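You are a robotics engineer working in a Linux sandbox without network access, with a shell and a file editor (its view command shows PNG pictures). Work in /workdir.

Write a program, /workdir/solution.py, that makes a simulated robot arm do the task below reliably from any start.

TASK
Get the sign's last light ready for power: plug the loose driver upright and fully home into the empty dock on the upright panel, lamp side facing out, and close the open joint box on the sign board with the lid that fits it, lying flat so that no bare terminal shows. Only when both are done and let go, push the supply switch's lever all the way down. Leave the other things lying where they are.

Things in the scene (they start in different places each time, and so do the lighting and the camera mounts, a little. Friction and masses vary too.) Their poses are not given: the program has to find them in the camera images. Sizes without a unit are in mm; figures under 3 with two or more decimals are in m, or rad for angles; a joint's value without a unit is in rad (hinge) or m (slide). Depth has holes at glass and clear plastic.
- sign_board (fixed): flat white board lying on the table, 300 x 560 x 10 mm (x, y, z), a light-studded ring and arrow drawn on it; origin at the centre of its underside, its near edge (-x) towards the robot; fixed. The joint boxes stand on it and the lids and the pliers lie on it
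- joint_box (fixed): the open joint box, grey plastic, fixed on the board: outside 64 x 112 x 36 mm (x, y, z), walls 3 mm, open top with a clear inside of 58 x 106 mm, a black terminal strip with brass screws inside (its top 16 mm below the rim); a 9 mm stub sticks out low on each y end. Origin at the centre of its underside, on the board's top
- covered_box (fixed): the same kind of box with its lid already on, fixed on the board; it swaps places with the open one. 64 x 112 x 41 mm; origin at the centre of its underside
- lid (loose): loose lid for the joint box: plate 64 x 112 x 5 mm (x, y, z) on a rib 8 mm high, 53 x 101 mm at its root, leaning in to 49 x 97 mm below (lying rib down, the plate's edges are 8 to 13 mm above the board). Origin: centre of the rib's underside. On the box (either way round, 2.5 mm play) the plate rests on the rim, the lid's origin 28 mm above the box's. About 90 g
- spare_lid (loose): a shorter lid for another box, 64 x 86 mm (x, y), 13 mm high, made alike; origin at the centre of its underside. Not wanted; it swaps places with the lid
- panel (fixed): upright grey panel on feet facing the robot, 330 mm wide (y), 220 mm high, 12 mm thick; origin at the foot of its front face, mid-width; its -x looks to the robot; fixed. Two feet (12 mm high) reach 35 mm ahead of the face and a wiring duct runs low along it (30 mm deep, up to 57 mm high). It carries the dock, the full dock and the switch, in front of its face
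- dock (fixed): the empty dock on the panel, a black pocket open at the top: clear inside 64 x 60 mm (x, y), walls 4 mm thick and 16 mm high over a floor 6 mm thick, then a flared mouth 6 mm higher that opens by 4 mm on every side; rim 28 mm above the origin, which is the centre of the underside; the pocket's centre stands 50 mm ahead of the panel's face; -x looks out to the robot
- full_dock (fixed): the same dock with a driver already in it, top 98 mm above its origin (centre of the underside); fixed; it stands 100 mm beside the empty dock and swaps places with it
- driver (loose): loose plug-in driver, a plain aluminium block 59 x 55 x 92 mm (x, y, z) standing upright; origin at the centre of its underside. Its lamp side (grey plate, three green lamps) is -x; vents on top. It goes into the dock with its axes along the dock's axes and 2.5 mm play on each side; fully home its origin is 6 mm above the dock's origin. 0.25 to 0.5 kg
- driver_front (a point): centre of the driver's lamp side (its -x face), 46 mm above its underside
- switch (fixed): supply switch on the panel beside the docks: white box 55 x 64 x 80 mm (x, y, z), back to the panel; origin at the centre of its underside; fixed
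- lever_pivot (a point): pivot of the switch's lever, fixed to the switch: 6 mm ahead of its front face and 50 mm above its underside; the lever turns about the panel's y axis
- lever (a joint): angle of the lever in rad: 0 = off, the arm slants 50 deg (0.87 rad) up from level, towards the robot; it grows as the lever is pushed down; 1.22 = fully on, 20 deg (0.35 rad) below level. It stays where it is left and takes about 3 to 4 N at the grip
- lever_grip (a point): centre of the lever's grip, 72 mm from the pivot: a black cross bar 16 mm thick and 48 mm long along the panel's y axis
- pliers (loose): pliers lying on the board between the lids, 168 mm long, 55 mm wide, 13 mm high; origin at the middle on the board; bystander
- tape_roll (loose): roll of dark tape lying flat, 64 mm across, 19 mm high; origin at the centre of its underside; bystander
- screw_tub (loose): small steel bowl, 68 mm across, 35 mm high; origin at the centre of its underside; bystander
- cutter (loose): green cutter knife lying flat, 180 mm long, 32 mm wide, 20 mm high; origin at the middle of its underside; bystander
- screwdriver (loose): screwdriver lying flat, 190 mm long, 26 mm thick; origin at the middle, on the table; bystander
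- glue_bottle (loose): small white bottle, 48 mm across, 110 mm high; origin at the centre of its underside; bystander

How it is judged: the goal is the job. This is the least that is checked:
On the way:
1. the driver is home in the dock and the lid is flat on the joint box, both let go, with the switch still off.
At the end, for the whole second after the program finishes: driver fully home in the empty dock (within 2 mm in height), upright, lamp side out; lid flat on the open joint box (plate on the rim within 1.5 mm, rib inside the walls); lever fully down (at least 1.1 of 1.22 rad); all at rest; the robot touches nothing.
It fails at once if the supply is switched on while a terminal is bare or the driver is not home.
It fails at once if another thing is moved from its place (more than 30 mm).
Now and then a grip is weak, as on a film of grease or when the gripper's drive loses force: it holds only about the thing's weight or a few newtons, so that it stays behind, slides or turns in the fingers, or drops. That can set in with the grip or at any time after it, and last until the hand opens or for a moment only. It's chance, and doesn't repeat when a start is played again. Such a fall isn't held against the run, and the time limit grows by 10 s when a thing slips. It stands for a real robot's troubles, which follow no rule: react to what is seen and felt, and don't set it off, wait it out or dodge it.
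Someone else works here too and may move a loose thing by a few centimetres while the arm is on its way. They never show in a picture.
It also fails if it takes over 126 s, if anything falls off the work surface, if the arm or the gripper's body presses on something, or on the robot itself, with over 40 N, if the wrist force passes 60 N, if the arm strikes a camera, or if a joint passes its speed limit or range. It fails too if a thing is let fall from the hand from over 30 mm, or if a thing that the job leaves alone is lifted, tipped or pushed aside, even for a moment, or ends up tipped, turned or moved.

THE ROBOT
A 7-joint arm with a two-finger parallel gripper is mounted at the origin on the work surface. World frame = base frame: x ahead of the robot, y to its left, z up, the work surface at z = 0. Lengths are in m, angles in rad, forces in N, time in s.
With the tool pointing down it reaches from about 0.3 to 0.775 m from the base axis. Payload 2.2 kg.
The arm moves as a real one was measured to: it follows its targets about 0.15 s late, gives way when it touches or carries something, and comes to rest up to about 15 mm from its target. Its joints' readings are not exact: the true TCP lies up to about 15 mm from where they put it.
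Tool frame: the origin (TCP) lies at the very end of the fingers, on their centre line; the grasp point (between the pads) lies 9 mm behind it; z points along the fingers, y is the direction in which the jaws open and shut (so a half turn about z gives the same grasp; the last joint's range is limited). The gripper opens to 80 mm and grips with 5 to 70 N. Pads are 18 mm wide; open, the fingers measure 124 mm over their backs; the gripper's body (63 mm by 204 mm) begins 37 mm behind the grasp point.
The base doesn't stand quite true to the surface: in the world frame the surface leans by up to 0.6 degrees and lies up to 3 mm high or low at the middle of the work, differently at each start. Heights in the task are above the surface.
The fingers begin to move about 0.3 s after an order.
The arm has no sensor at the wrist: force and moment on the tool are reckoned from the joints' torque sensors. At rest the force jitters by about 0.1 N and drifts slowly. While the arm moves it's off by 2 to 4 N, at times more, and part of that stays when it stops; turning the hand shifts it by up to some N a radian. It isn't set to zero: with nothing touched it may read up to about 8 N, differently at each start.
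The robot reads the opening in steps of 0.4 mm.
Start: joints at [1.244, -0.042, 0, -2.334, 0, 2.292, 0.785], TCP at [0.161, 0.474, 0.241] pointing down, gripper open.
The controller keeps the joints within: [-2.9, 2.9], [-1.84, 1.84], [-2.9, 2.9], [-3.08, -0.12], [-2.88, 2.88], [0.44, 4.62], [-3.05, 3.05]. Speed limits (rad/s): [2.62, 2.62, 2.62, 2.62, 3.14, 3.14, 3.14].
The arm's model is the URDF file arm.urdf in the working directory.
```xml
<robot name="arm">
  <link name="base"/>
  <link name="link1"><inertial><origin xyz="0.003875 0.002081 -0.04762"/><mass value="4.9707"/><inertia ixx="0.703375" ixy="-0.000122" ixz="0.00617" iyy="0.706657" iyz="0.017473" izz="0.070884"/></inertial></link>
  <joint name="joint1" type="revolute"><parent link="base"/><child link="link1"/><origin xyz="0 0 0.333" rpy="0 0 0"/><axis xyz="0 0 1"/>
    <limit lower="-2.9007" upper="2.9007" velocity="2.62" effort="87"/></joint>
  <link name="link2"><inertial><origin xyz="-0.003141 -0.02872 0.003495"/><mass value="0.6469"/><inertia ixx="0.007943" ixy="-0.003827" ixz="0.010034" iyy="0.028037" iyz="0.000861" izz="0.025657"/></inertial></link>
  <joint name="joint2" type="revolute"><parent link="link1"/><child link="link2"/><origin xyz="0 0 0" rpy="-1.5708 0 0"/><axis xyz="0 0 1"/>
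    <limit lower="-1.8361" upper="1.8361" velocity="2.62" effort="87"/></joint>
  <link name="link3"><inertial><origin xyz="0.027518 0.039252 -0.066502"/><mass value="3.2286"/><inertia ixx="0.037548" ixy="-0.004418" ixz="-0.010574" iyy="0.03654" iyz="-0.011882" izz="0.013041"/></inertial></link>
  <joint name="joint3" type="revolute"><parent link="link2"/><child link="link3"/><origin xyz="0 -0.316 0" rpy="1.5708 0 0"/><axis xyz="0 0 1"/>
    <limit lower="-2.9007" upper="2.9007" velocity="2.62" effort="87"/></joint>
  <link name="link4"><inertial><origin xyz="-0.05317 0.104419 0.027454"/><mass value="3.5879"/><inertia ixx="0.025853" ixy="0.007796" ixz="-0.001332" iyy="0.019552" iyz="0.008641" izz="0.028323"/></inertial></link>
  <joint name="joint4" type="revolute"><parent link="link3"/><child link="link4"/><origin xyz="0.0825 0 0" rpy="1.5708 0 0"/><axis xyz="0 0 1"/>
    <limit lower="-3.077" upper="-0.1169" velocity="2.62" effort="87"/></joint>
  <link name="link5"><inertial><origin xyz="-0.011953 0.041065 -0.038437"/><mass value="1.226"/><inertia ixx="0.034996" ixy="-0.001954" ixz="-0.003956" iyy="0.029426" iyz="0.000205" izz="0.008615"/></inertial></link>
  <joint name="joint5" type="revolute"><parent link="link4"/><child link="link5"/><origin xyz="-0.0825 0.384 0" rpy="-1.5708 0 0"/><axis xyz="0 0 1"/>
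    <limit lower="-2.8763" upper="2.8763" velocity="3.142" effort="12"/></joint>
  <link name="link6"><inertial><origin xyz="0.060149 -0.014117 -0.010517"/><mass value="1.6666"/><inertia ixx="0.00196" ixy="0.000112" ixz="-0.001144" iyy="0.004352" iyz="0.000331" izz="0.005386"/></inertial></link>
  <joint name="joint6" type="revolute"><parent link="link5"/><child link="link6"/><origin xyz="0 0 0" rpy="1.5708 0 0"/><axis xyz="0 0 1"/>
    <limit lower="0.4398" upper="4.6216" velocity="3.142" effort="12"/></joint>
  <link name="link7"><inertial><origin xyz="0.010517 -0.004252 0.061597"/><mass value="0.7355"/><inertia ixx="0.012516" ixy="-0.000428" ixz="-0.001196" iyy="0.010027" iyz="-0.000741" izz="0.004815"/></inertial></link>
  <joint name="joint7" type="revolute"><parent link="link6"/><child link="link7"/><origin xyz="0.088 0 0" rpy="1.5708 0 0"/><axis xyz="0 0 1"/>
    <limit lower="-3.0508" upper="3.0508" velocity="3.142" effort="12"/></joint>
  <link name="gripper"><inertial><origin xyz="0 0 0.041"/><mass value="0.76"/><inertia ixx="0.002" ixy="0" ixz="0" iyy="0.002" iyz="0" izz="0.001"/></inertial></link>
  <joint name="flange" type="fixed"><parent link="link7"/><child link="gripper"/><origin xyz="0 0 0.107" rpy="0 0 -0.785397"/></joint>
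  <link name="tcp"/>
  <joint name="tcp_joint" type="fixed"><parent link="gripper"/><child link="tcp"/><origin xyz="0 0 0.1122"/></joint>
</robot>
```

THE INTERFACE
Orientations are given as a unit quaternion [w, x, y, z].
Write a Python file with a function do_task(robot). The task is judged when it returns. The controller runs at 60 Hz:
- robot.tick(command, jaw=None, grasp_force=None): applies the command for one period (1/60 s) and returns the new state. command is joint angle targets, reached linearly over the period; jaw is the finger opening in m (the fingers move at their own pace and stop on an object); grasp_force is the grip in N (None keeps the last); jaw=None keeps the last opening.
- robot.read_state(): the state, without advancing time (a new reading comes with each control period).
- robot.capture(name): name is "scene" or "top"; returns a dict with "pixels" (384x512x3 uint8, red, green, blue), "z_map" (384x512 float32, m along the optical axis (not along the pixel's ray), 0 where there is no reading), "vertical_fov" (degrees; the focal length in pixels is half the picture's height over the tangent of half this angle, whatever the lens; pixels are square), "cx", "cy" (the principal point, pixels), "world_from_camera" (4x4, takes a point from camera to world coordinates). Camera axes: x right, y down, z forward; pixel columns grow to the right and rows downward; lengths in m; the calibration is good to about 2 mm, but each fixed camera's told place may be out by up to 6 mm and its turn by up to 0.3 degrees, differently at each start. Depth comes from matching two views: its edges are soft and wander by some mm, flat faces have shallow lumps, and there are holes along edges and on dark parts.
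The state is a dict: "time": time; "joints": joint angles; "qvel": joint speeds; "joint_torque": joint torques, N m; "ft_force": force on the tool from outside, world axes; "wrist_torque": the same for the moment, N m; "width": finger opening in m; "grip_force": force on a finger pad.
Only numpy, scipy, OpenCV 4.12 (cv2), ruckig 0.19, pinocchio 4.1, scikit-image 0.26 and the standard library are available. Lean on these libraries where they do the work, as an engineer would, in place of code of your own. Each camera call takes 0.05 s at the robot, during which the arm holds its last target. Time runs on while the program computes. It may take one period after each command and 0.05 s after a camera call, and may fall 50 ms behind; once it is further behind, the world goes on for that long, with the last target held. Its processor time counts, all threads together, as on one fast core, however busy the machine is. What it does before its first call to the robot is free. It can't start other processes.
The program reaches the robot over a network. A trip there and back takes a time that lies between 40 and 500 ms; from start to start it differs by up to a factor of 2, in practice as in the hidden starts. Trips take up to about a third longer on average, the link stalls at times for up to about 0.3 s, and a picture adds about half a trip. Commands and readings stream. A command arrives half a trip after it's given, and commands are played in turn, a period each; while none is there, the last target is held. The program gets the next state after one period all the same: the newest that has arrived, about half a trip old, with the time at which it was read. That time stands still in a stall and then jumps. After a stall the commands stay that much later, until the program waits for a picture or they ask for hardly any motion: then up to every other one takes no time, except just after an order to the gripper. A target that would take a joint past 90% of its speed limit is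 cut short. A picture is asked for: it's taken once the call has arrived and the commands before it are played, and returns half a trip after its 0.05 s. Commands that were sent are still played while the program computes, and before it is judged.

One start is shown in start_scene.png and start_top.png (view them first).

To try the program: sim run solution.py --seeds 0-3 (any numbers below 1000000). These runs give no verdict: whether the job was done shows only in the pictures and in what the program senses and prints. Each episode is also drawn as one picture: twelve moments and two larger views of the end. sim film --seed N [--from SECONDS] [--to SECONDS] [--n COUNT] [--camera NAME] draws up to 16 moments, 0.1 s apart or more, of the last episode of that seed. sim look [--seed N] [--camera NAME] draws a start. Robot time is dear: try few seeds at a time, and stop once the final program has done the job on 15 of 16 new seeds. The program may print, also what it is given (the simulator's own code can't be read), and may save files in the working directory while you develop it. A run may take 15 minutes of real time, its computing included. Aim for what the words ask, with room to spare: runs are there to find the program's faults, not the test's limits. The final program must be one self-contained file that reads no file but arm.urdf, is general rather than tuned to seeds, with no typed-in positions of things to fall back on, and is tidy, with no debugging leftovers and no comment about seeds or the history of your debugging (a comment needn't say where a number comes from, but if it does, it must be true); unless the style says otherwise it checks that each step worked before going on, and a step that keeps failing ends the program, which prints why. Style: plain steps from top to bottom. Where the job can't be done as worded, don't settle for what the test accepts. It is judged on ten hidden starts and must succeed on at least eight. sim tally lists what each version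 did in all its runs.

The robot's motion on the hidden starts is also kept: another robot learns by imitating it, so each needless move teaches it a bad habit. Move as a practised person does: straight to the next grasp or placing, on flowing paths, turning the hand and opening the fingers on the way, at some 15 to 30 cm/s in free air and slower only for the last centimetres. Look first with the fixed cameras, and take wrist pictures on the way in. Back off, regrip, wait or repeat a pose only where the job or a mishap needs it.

```bash
cd /workdir; ls -la; sim --help; nproc
```

View /workdir/start_scene.png

View /workdir/start_top.png

```text
total 556
drwxr-xr-x  3 agent agent   4096 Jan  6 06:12 .
drwxr-xr-x 23 root  root    4096 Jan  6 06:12 ..
-rw-r--r--  1 agent agent   3568 Jan  1  1970 arm.urdf
drwxr-xr-x  2 agent agent   4096 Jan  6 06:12 pics
-rw-r--r--  1 agent agent 288388 Jan  1  1970 start_scene.png
-rw-r--r--  1 agent agent 258367 Jan  1  1970 start_top.png
usage: sim [-h] {run,look,film,tally} ...

positional arguments:
  {run,look,film,tally}

options:
  -h, --help            show this help message and exit
4
```

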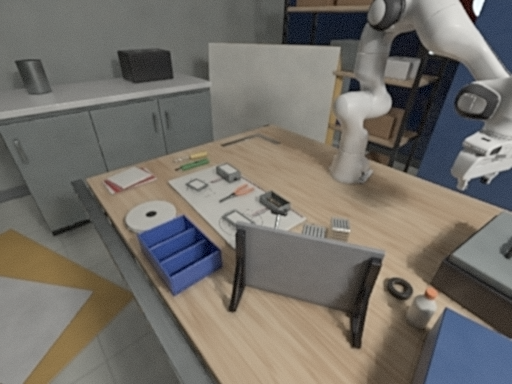

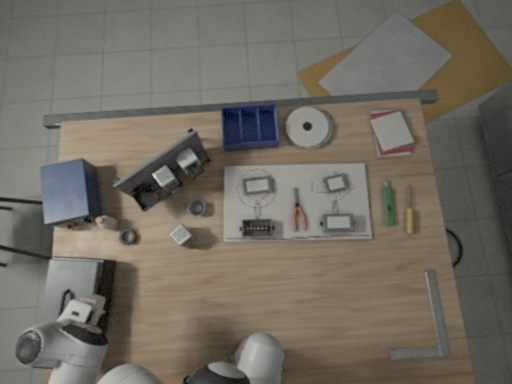

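```bash
cd /workdir; for c in run look film tally; do sim $c --help; done; ls pics; which sim python python3; python3 -V; python3 -c "import matplotlib; print(matplotlib.__version__)"; pip list 2>/dev/null
```

```text
usage: sim run [-h] [--seeds SEEDS] [--film] program

positional arguments:
  program

options:
  -h, --help     show this help message and exit
  --seeds SEEDS
  --film
usage: sim look [-h] [--seed SEED] [--camera CAMERA]

options:
  -h, --help       show this help message and exit
  --seed SEED
  --camera CAMERA
usage: sim film [-h] [--seed SEED] [--from START] [--to STOP] [--n N]
                [--camera CAMERA]

options:
  -h, --help       show this help message and exit
  --seed SEED
  --from START
  --to STOP
  --n N
  --camera CAMERA
usage: sim tally [-h] [program]

positional arguments:
  program

options:
  -h, --help  show this help message and exit
/bin/sim
/bin/python
/bin/python3
Python 3.13.15
Traceback (most recent call last):
  File "<string>", line 1, in <module>
    import matplotlib; print(matplotlib.__version__)
    ^^^^^^^^^^^^^^^^^
ModuleNotFoundError: No module named 'matplotlib'
```

```bash
cd /workdir; mkdir -p data dev; cat > dev/grab.py <<'E'
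import pickle, os, time, numpy as np
def do_task(robot):
    s=robot.read_state()
    out={'s':s,'top':[],'scene':[]}
    for i in range(3):
        for n in ('top','scene'):
            out[n].append(robot.capture(n))
            print(n, robot.read_state()['time'])
    k=len([f for f in os.listdir('/workdir/data') if f.startswith('g')])
    name='/workdir/data/g_%d.pkl'%time.time_ns()
    pickle.dump(out,open(name,'wb'))
    print(name,s)
    for n in ('top','scene'):
        c=out[n][0]; print(n,c['vertical_fov'],c['cx'],c['cy'],np.round(c['world_from_camera'],3))
E
time sim run dev/grab.py --seeds 0-3; ls data pics
```

```text
seed 0: ran (4.71 s)
  peaks (forces smoothed over 0.04 s; joint_speed as a share of its limit): {'wrist_N': 0.08, 'joint_speed': 0.0}
  printed:
    top 0.375
    scene 0.9833
    top 1.525
    scene 2.1083
    top 2.6333
    scene 3.2417
    /workdir/data/g_1799215994093620577.pkl {'time': 0.0, 'joints': array([ 1.24388435e+00, -3.94908149e-02,  1.30417008e-04, -2.33420224e+00,
           -2.60533712e-07,  2.29250900e+00,  7.85430053e-01]), 'qvel': array([-0.00327089, -0.00149726, -0.00250568, -0.00043362,  0.00188719,
            0.00505047,  0.00043656]), 'joint_torque': array([  0.69999968, -29.38357224,   0.65809574,  21.40936921,
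             0.69636335,   1.79959986,  -0.25795412]), 'ft_force': array([ 2.21788894,  2.93045896, -4.82352864]), 'wrist_torque': array([ 0.38759911, -0.58630494, -0.17909211]), 'grip_force': 0.0, 'width': 0.08050700000000001}
    top 58.32854621958491 257.0928396597623 191.38401907314994 [[-0.023 -0.974  0.226  0.274]
     [-1.     0.024  0.002 -0.063]
     [-0.008 -0.226 -0.974  1.312]
     [ 0.     0.     0.     1.   ]]
    scene 70.93665196489081 251.42339137224718 188.70218159059255 [[-0.766  0.344 -0.544  1.054]
     [ 0.643  0.425 -0.637  0.566]
     [ 0.012 -0.838 -0.546  0.651]
     [ 0.     0.     0.     1.   ]]
seed 1: ran (3.43 s)
  peaks (forces smoothed over 0.04 s; joint_speed as a share of its limit): {'wrist_N': 0.05, 'joint_speed': 0.0}
  printed:
    top 0.2417
    scene 0.625
    top 0.975
    scene 1.3333
    top 1.675
    scene 2.0333
    /workdir/data/g_1799215993065759146.pkl {'time': 0.0, 'joints': array([ 1.24390356e+00, -3.94620838e-02,  1.10732194e-04, -2.33421668e+00,
            5.15346767e-06,  2.29256082e+00,  7.85391923e-01]), 'qvel': array([-2.81692057e-03,  1.39950242e-05,  3.43961515e-03,  2.89148083e-03,
            2.12911849e-03,  2.56974225e-03,  1.51629529e-03]), 'joint_torque': array([  0.60213355, -28.03972161,   0.57621646,  22.83721553,
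             0.38034392,   3.01462991,  -0.27074719]), 'ft_force': array([ 0.0683062 , -3.74362054, -1.26944211]), 'wrist_torque': array([-0.18939619,  0.055157  , -0.18837283]), 'grip_force': 0.0, 'width': 0.08050700000000001}
    top 58.32854621958491 257.0928396597623 191.38401907314994 [[-0.038 -0.974  0.225  0.268]
     [-0.999  0.039  0.    -0.044]
     [-0.009 -0.225 -0.974  1.332]
     [ 0.     0.     0.     1.   ]]
    scene 70.93665196489081 251.42339137224718 188.70218159059255 [[-0.747  0.34  -0.571  1.062]
     [ 0.664  0.399 -0.632  0.549]
     [ 0.013 -0.852 -0.524  0.602]
     [ 0.     0.     0.     1.   ]]
seed 2: ran (4.8 s)
  peaks (forces smoothed over 0.04 s; joint_speed as a share of its limit): {'wrist_N': 0.05, 'joint_speed': 0.0}
  printed:
    top 0.3917
    scene 0.9583
    top 1.5667
    scene 2.15
    top 2.7167
    scene 3.325
    /workdir/data/g_1799215994552257555.pkl {'time': 0.0, 'joints': array([ 1.24392891e+00, -3.94752389e-02,  1.16160932e-04, -2.33420496e+00,
           -1.56064812e-05,  2.29257485e+00,  7.85404851e-01]), 'qvel': array([ 0.00191911,  0.00070217,  0.00183651, -0.00275258,  0.001675  ,
            0.00100428,  0.00022692]), 'joint_torque': array([  0.05349221, -29.62300124,   0.03733389,  22.94174116,
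             0.18058623,   2.69758625,  -0.13560209]), 'ft_force': array([-0.17773727, -0.64554233, -4.39222337]), 'wrist_torque': array([ 0.16844828,  0.30255718, -0.05258298]), 'grip_force': 0.0, 'width': 0.08050700000000001}
    top 58.32854621958491 257.0928396597623 191.38401907314994 [[-0.09  -0.969  0.231  0.266]
     [-0.996  0.088 -0.017 -0.037]
     [-0.004 -0.231 -0.973  1.334]
     [ 0.     0.     0.     1.   ]]
    scene 70.93665196489081 251.42339137224718 188.70218159059255 [[-0.761  0.359 -0.541  1.072]
     [ 0.649  0.396 -0.65   0.572]
     [-0.019 -0.845 -0.534  0.635]
     [ 0.     0.     0.     1.   ]]
seed 3: ran (3.82 s)
  peaks (forces smoothed over 0.04 s; joint_speed as a share of its limit): {'wrist_N': 0.02, 'joint_speed': 0.0}
  printed:
    top 0.2917
    scene 0.7167
    top 1.125
    scene 1.5167
    top 1.95
    scene 2.4
    /workdir/data/g_1799215993135154395.pkl {'time': 0.0, 'joints': array([ 1.24391097e+00, -3.94762368e-02,  9.69150618e-05, -2.33420596e+00,
            3.12977886e-05,  2.29254983e+00,  7.85410754e-01]), 'qvel': array([ 2.69142155e-04,  1.50307877e-03, -8.48608927e-04, -1.36459279e-03,
            1.32539032e-05, -2.26595883e-03, -2.66163646e-05]), 'joint_torque': array([  0.9644871 , -26.67407832,   0.93432659,  19.86240914,
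             0.54433221,   1.93895997,  -0.12160039]), 'ft_force': array([1.67199892, 0.62447595, 1.3890149 ]), 'wrist_torque': array([ 0.0846067 , -0.14064307, -0.04528395]), 'grip_force': 0.0, 'width': 0.08050700000000001}
    top 58.32854621958491 257.0928396597623 191.38401907314994 [[ 0.086 -0.974  0.211  0.268]
     [-0.996 -0.085  0.012 -0.049]
     [ 0.006 -0.211 -0.978  1.331]
     [ 0.     0.     0.     1.   ]]
    scene 70.93665196489081 251.42339137224718 188.70218159059255 [[-0.758  0.361 -0.542  1.066]
     [ 0.652  0.404 -0.642  0.559]
     [-0.013 -0.84  -0.542  0.636]
     [ 0.     0.     0.     1.   ]]
4 run
data:
g_1799215993065759146.pkl
g_1799215993135154395.pkl
g_1799215994093620577.pkl
g_1799215994552257555.pkl

pics:

real	0m15.538s
user	0m0.039s
sys	0m0.015s
```

```bash
cd /workdir/data; mv g_1799215994093620577.pkl s0.pkl; mv g_1799215993065759146.pkl s1.pkl; mv g_1799215994552257555.pkl s2.pkl; mv g_1799215993135154395.pkl s3.pkl; cd ..; ls -R . | head -40
cat > dev/vis.py <<'E'
import pickle, numpy as np, cv2, sys
def cloud(c):
    z=c['z_map']; H,W=z.shape; f=H/2/np.tan(np.radians(c['vertical_fov'])/2)
    v,u=np.mgrid[:H,:W]
    P=np.stack([(u-c['cx'])/f*z,(v-c['cy'])/f*z,z],-1); T=c['world_from_camera']
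    return P@T[:3,:3].T+T[:3,3], z>0
if __name__=='__main__':
  for s in range(4):
    d=pickle.load(open(f'data/s{s}.pkl','rb'))
    rows=[]
    for n,(x0,x1,y0,y1) in (('top',(90,430,90,280)),('scene',(130,470,150,340))):
        c=d[n][0]; P,ok=cloud(c)
        h=cv2.applyColorMap(np.clip((P[...,2]+.01)/.13*255,0,255).astype(np.uint8),cv2.COLORMAP_TURBO); h[~ok]=0
        im=c['pixels'][...,::-1]
        rows.append(np.hstack([cv2.resize(a[y0:y1,x0:x1],None,fx=3,fy=3,interpolation=i) for a,i in ((im,cv2.INTER_CUBIC),(h,cv2.INTER_NEAREST))]))
    cv2.imwrite(f'pics/v{s}.png',np.vstack(rows))
E
python dev/vis.py
```

View /workdir/pics/v0.png

View /workdir/pics/v1.png

```text
.:
arm.urdf
data
dev
pics
start_scene.png
start_top.png

./data:
s0.pkl
s1.pkl
s2.pkl
s3.pkl

./dev:
grab.py

./pics:
```

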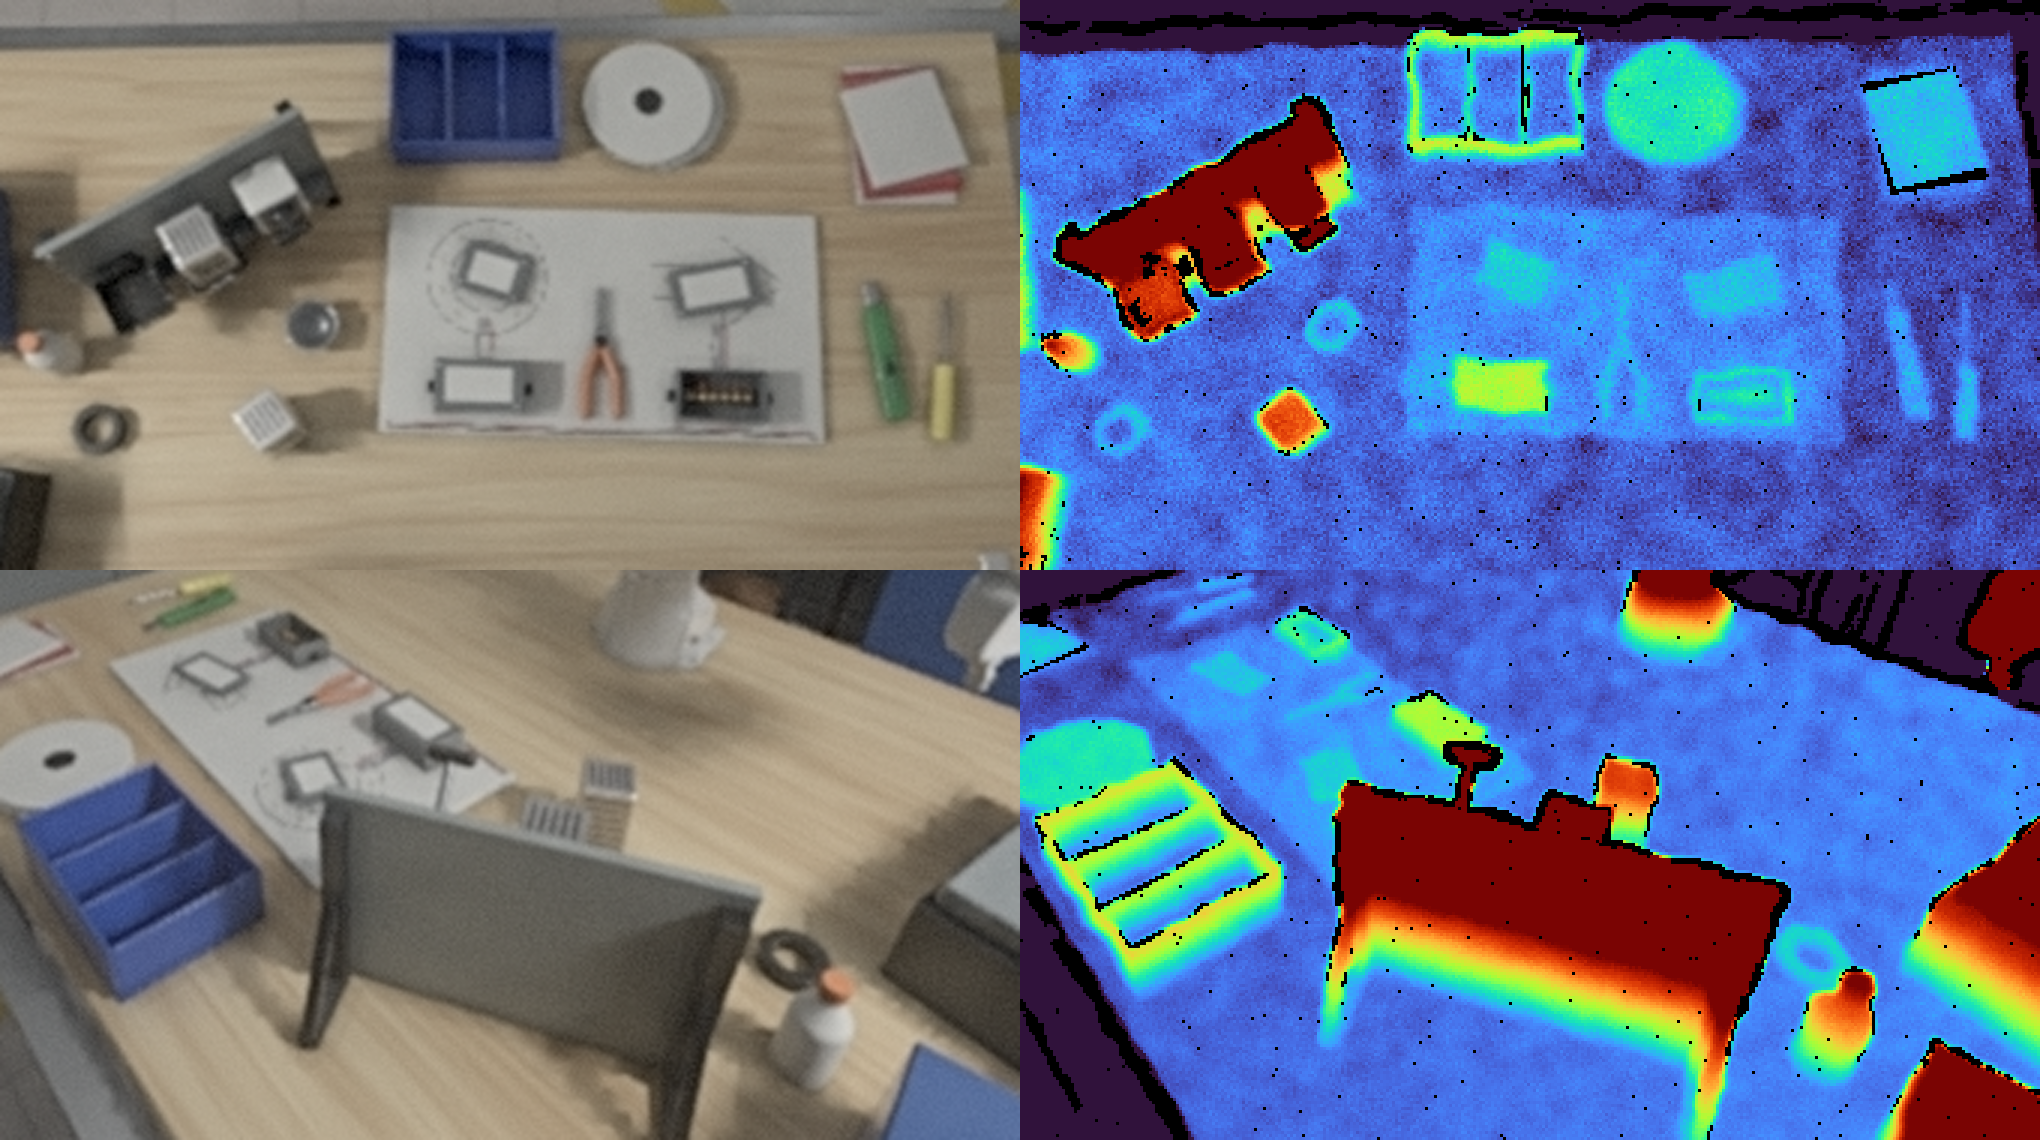

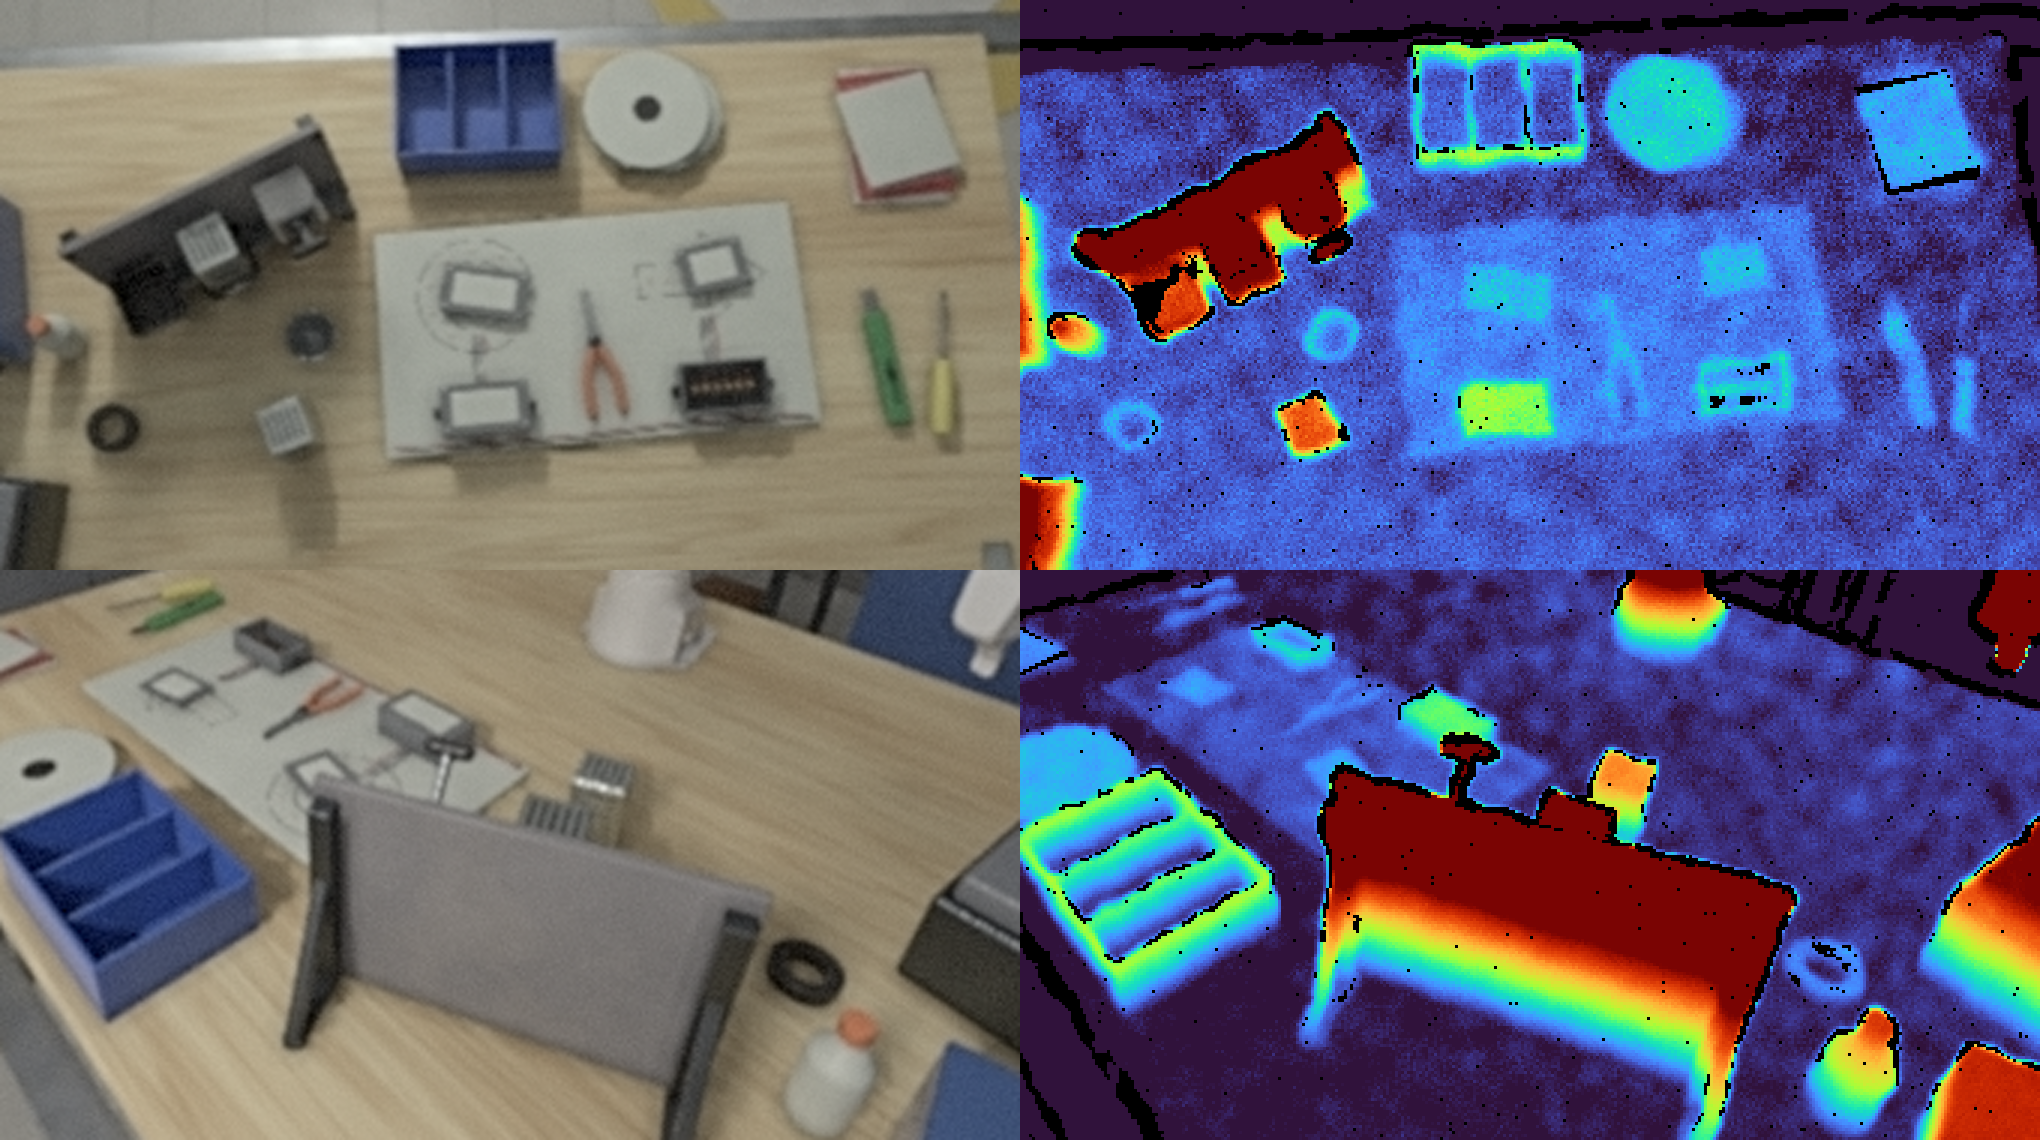

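View /workdir/pics/v2.png

View /workdir/pics/v3.png

```bash
cd /workdir; sim look --seed 0 --camera foo; sim look --seed 0; sim film --seed 0 --n 2; sim tally; ls pics
```

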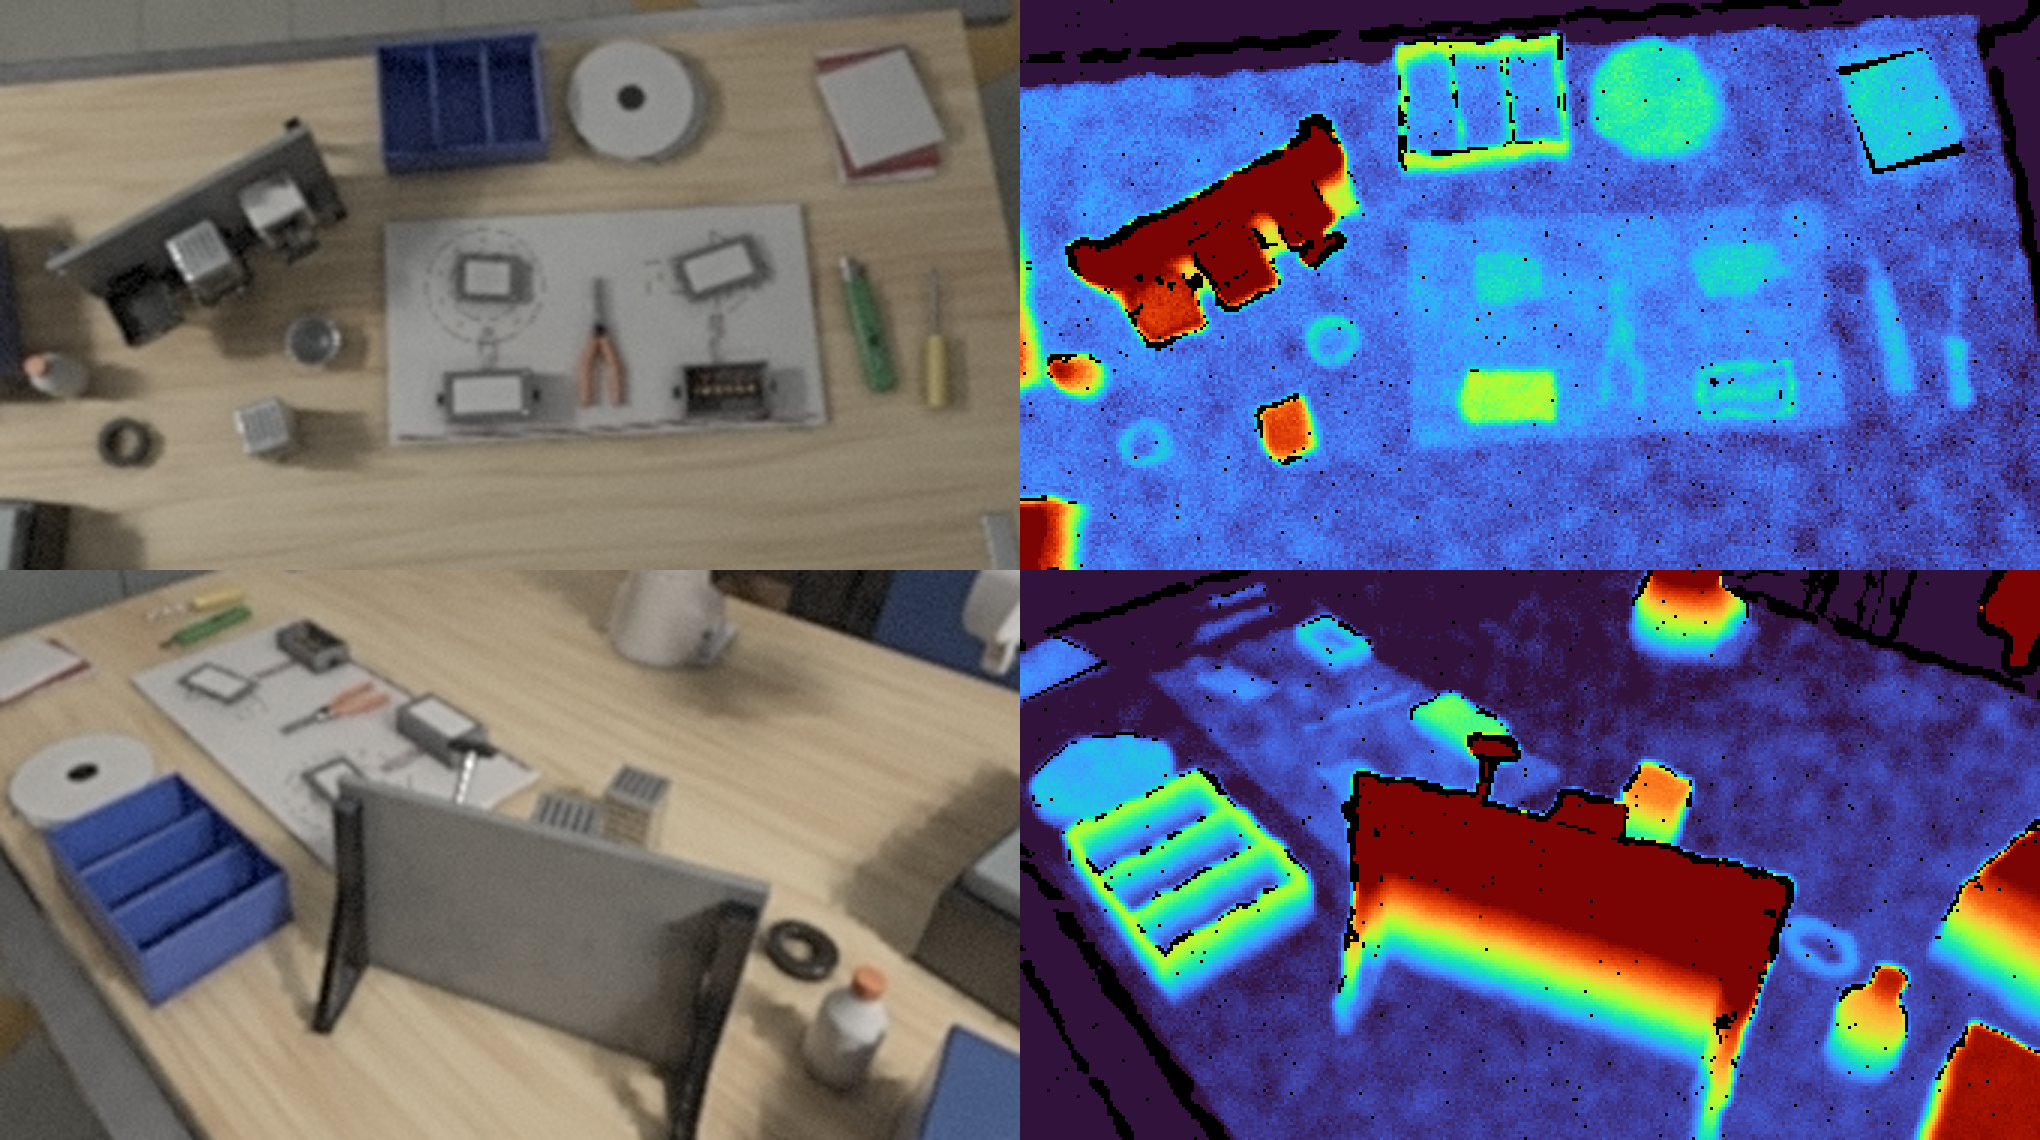

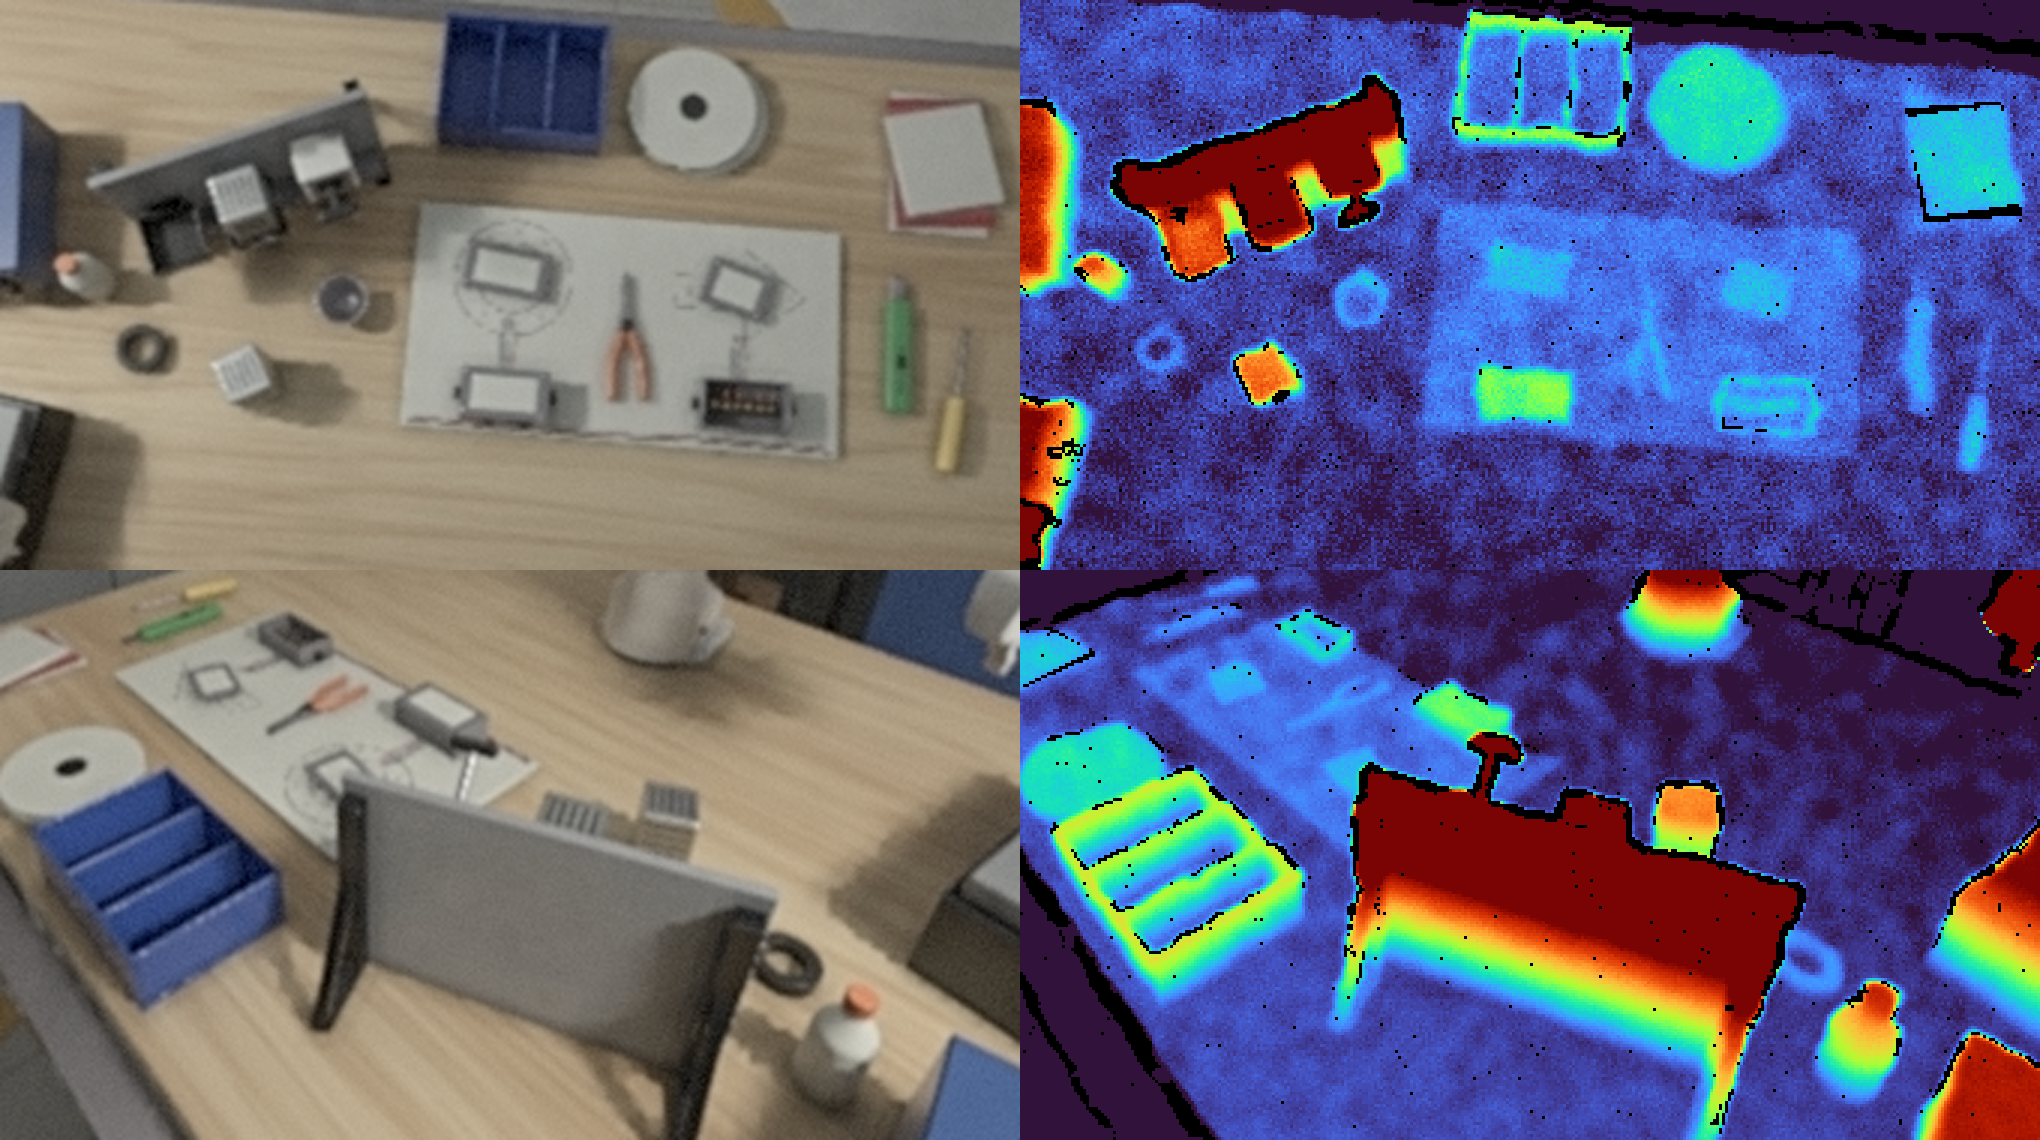

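```text
picture: /workdir/pics/look_2.png
picture: /workdir/pics/part_0_0.png
version 1, dev/grab.py: 4 runs, on seeds 0-3; peak wrist force 0 N, highest fall 0 mm, largest shift of a thing to be left alone 0 mm
The program as it stands hasn't run.
look_2.png
part_0_0.png
v0.png
v1.png
v2.png
v3.png
refused: cameras: scene, top
```

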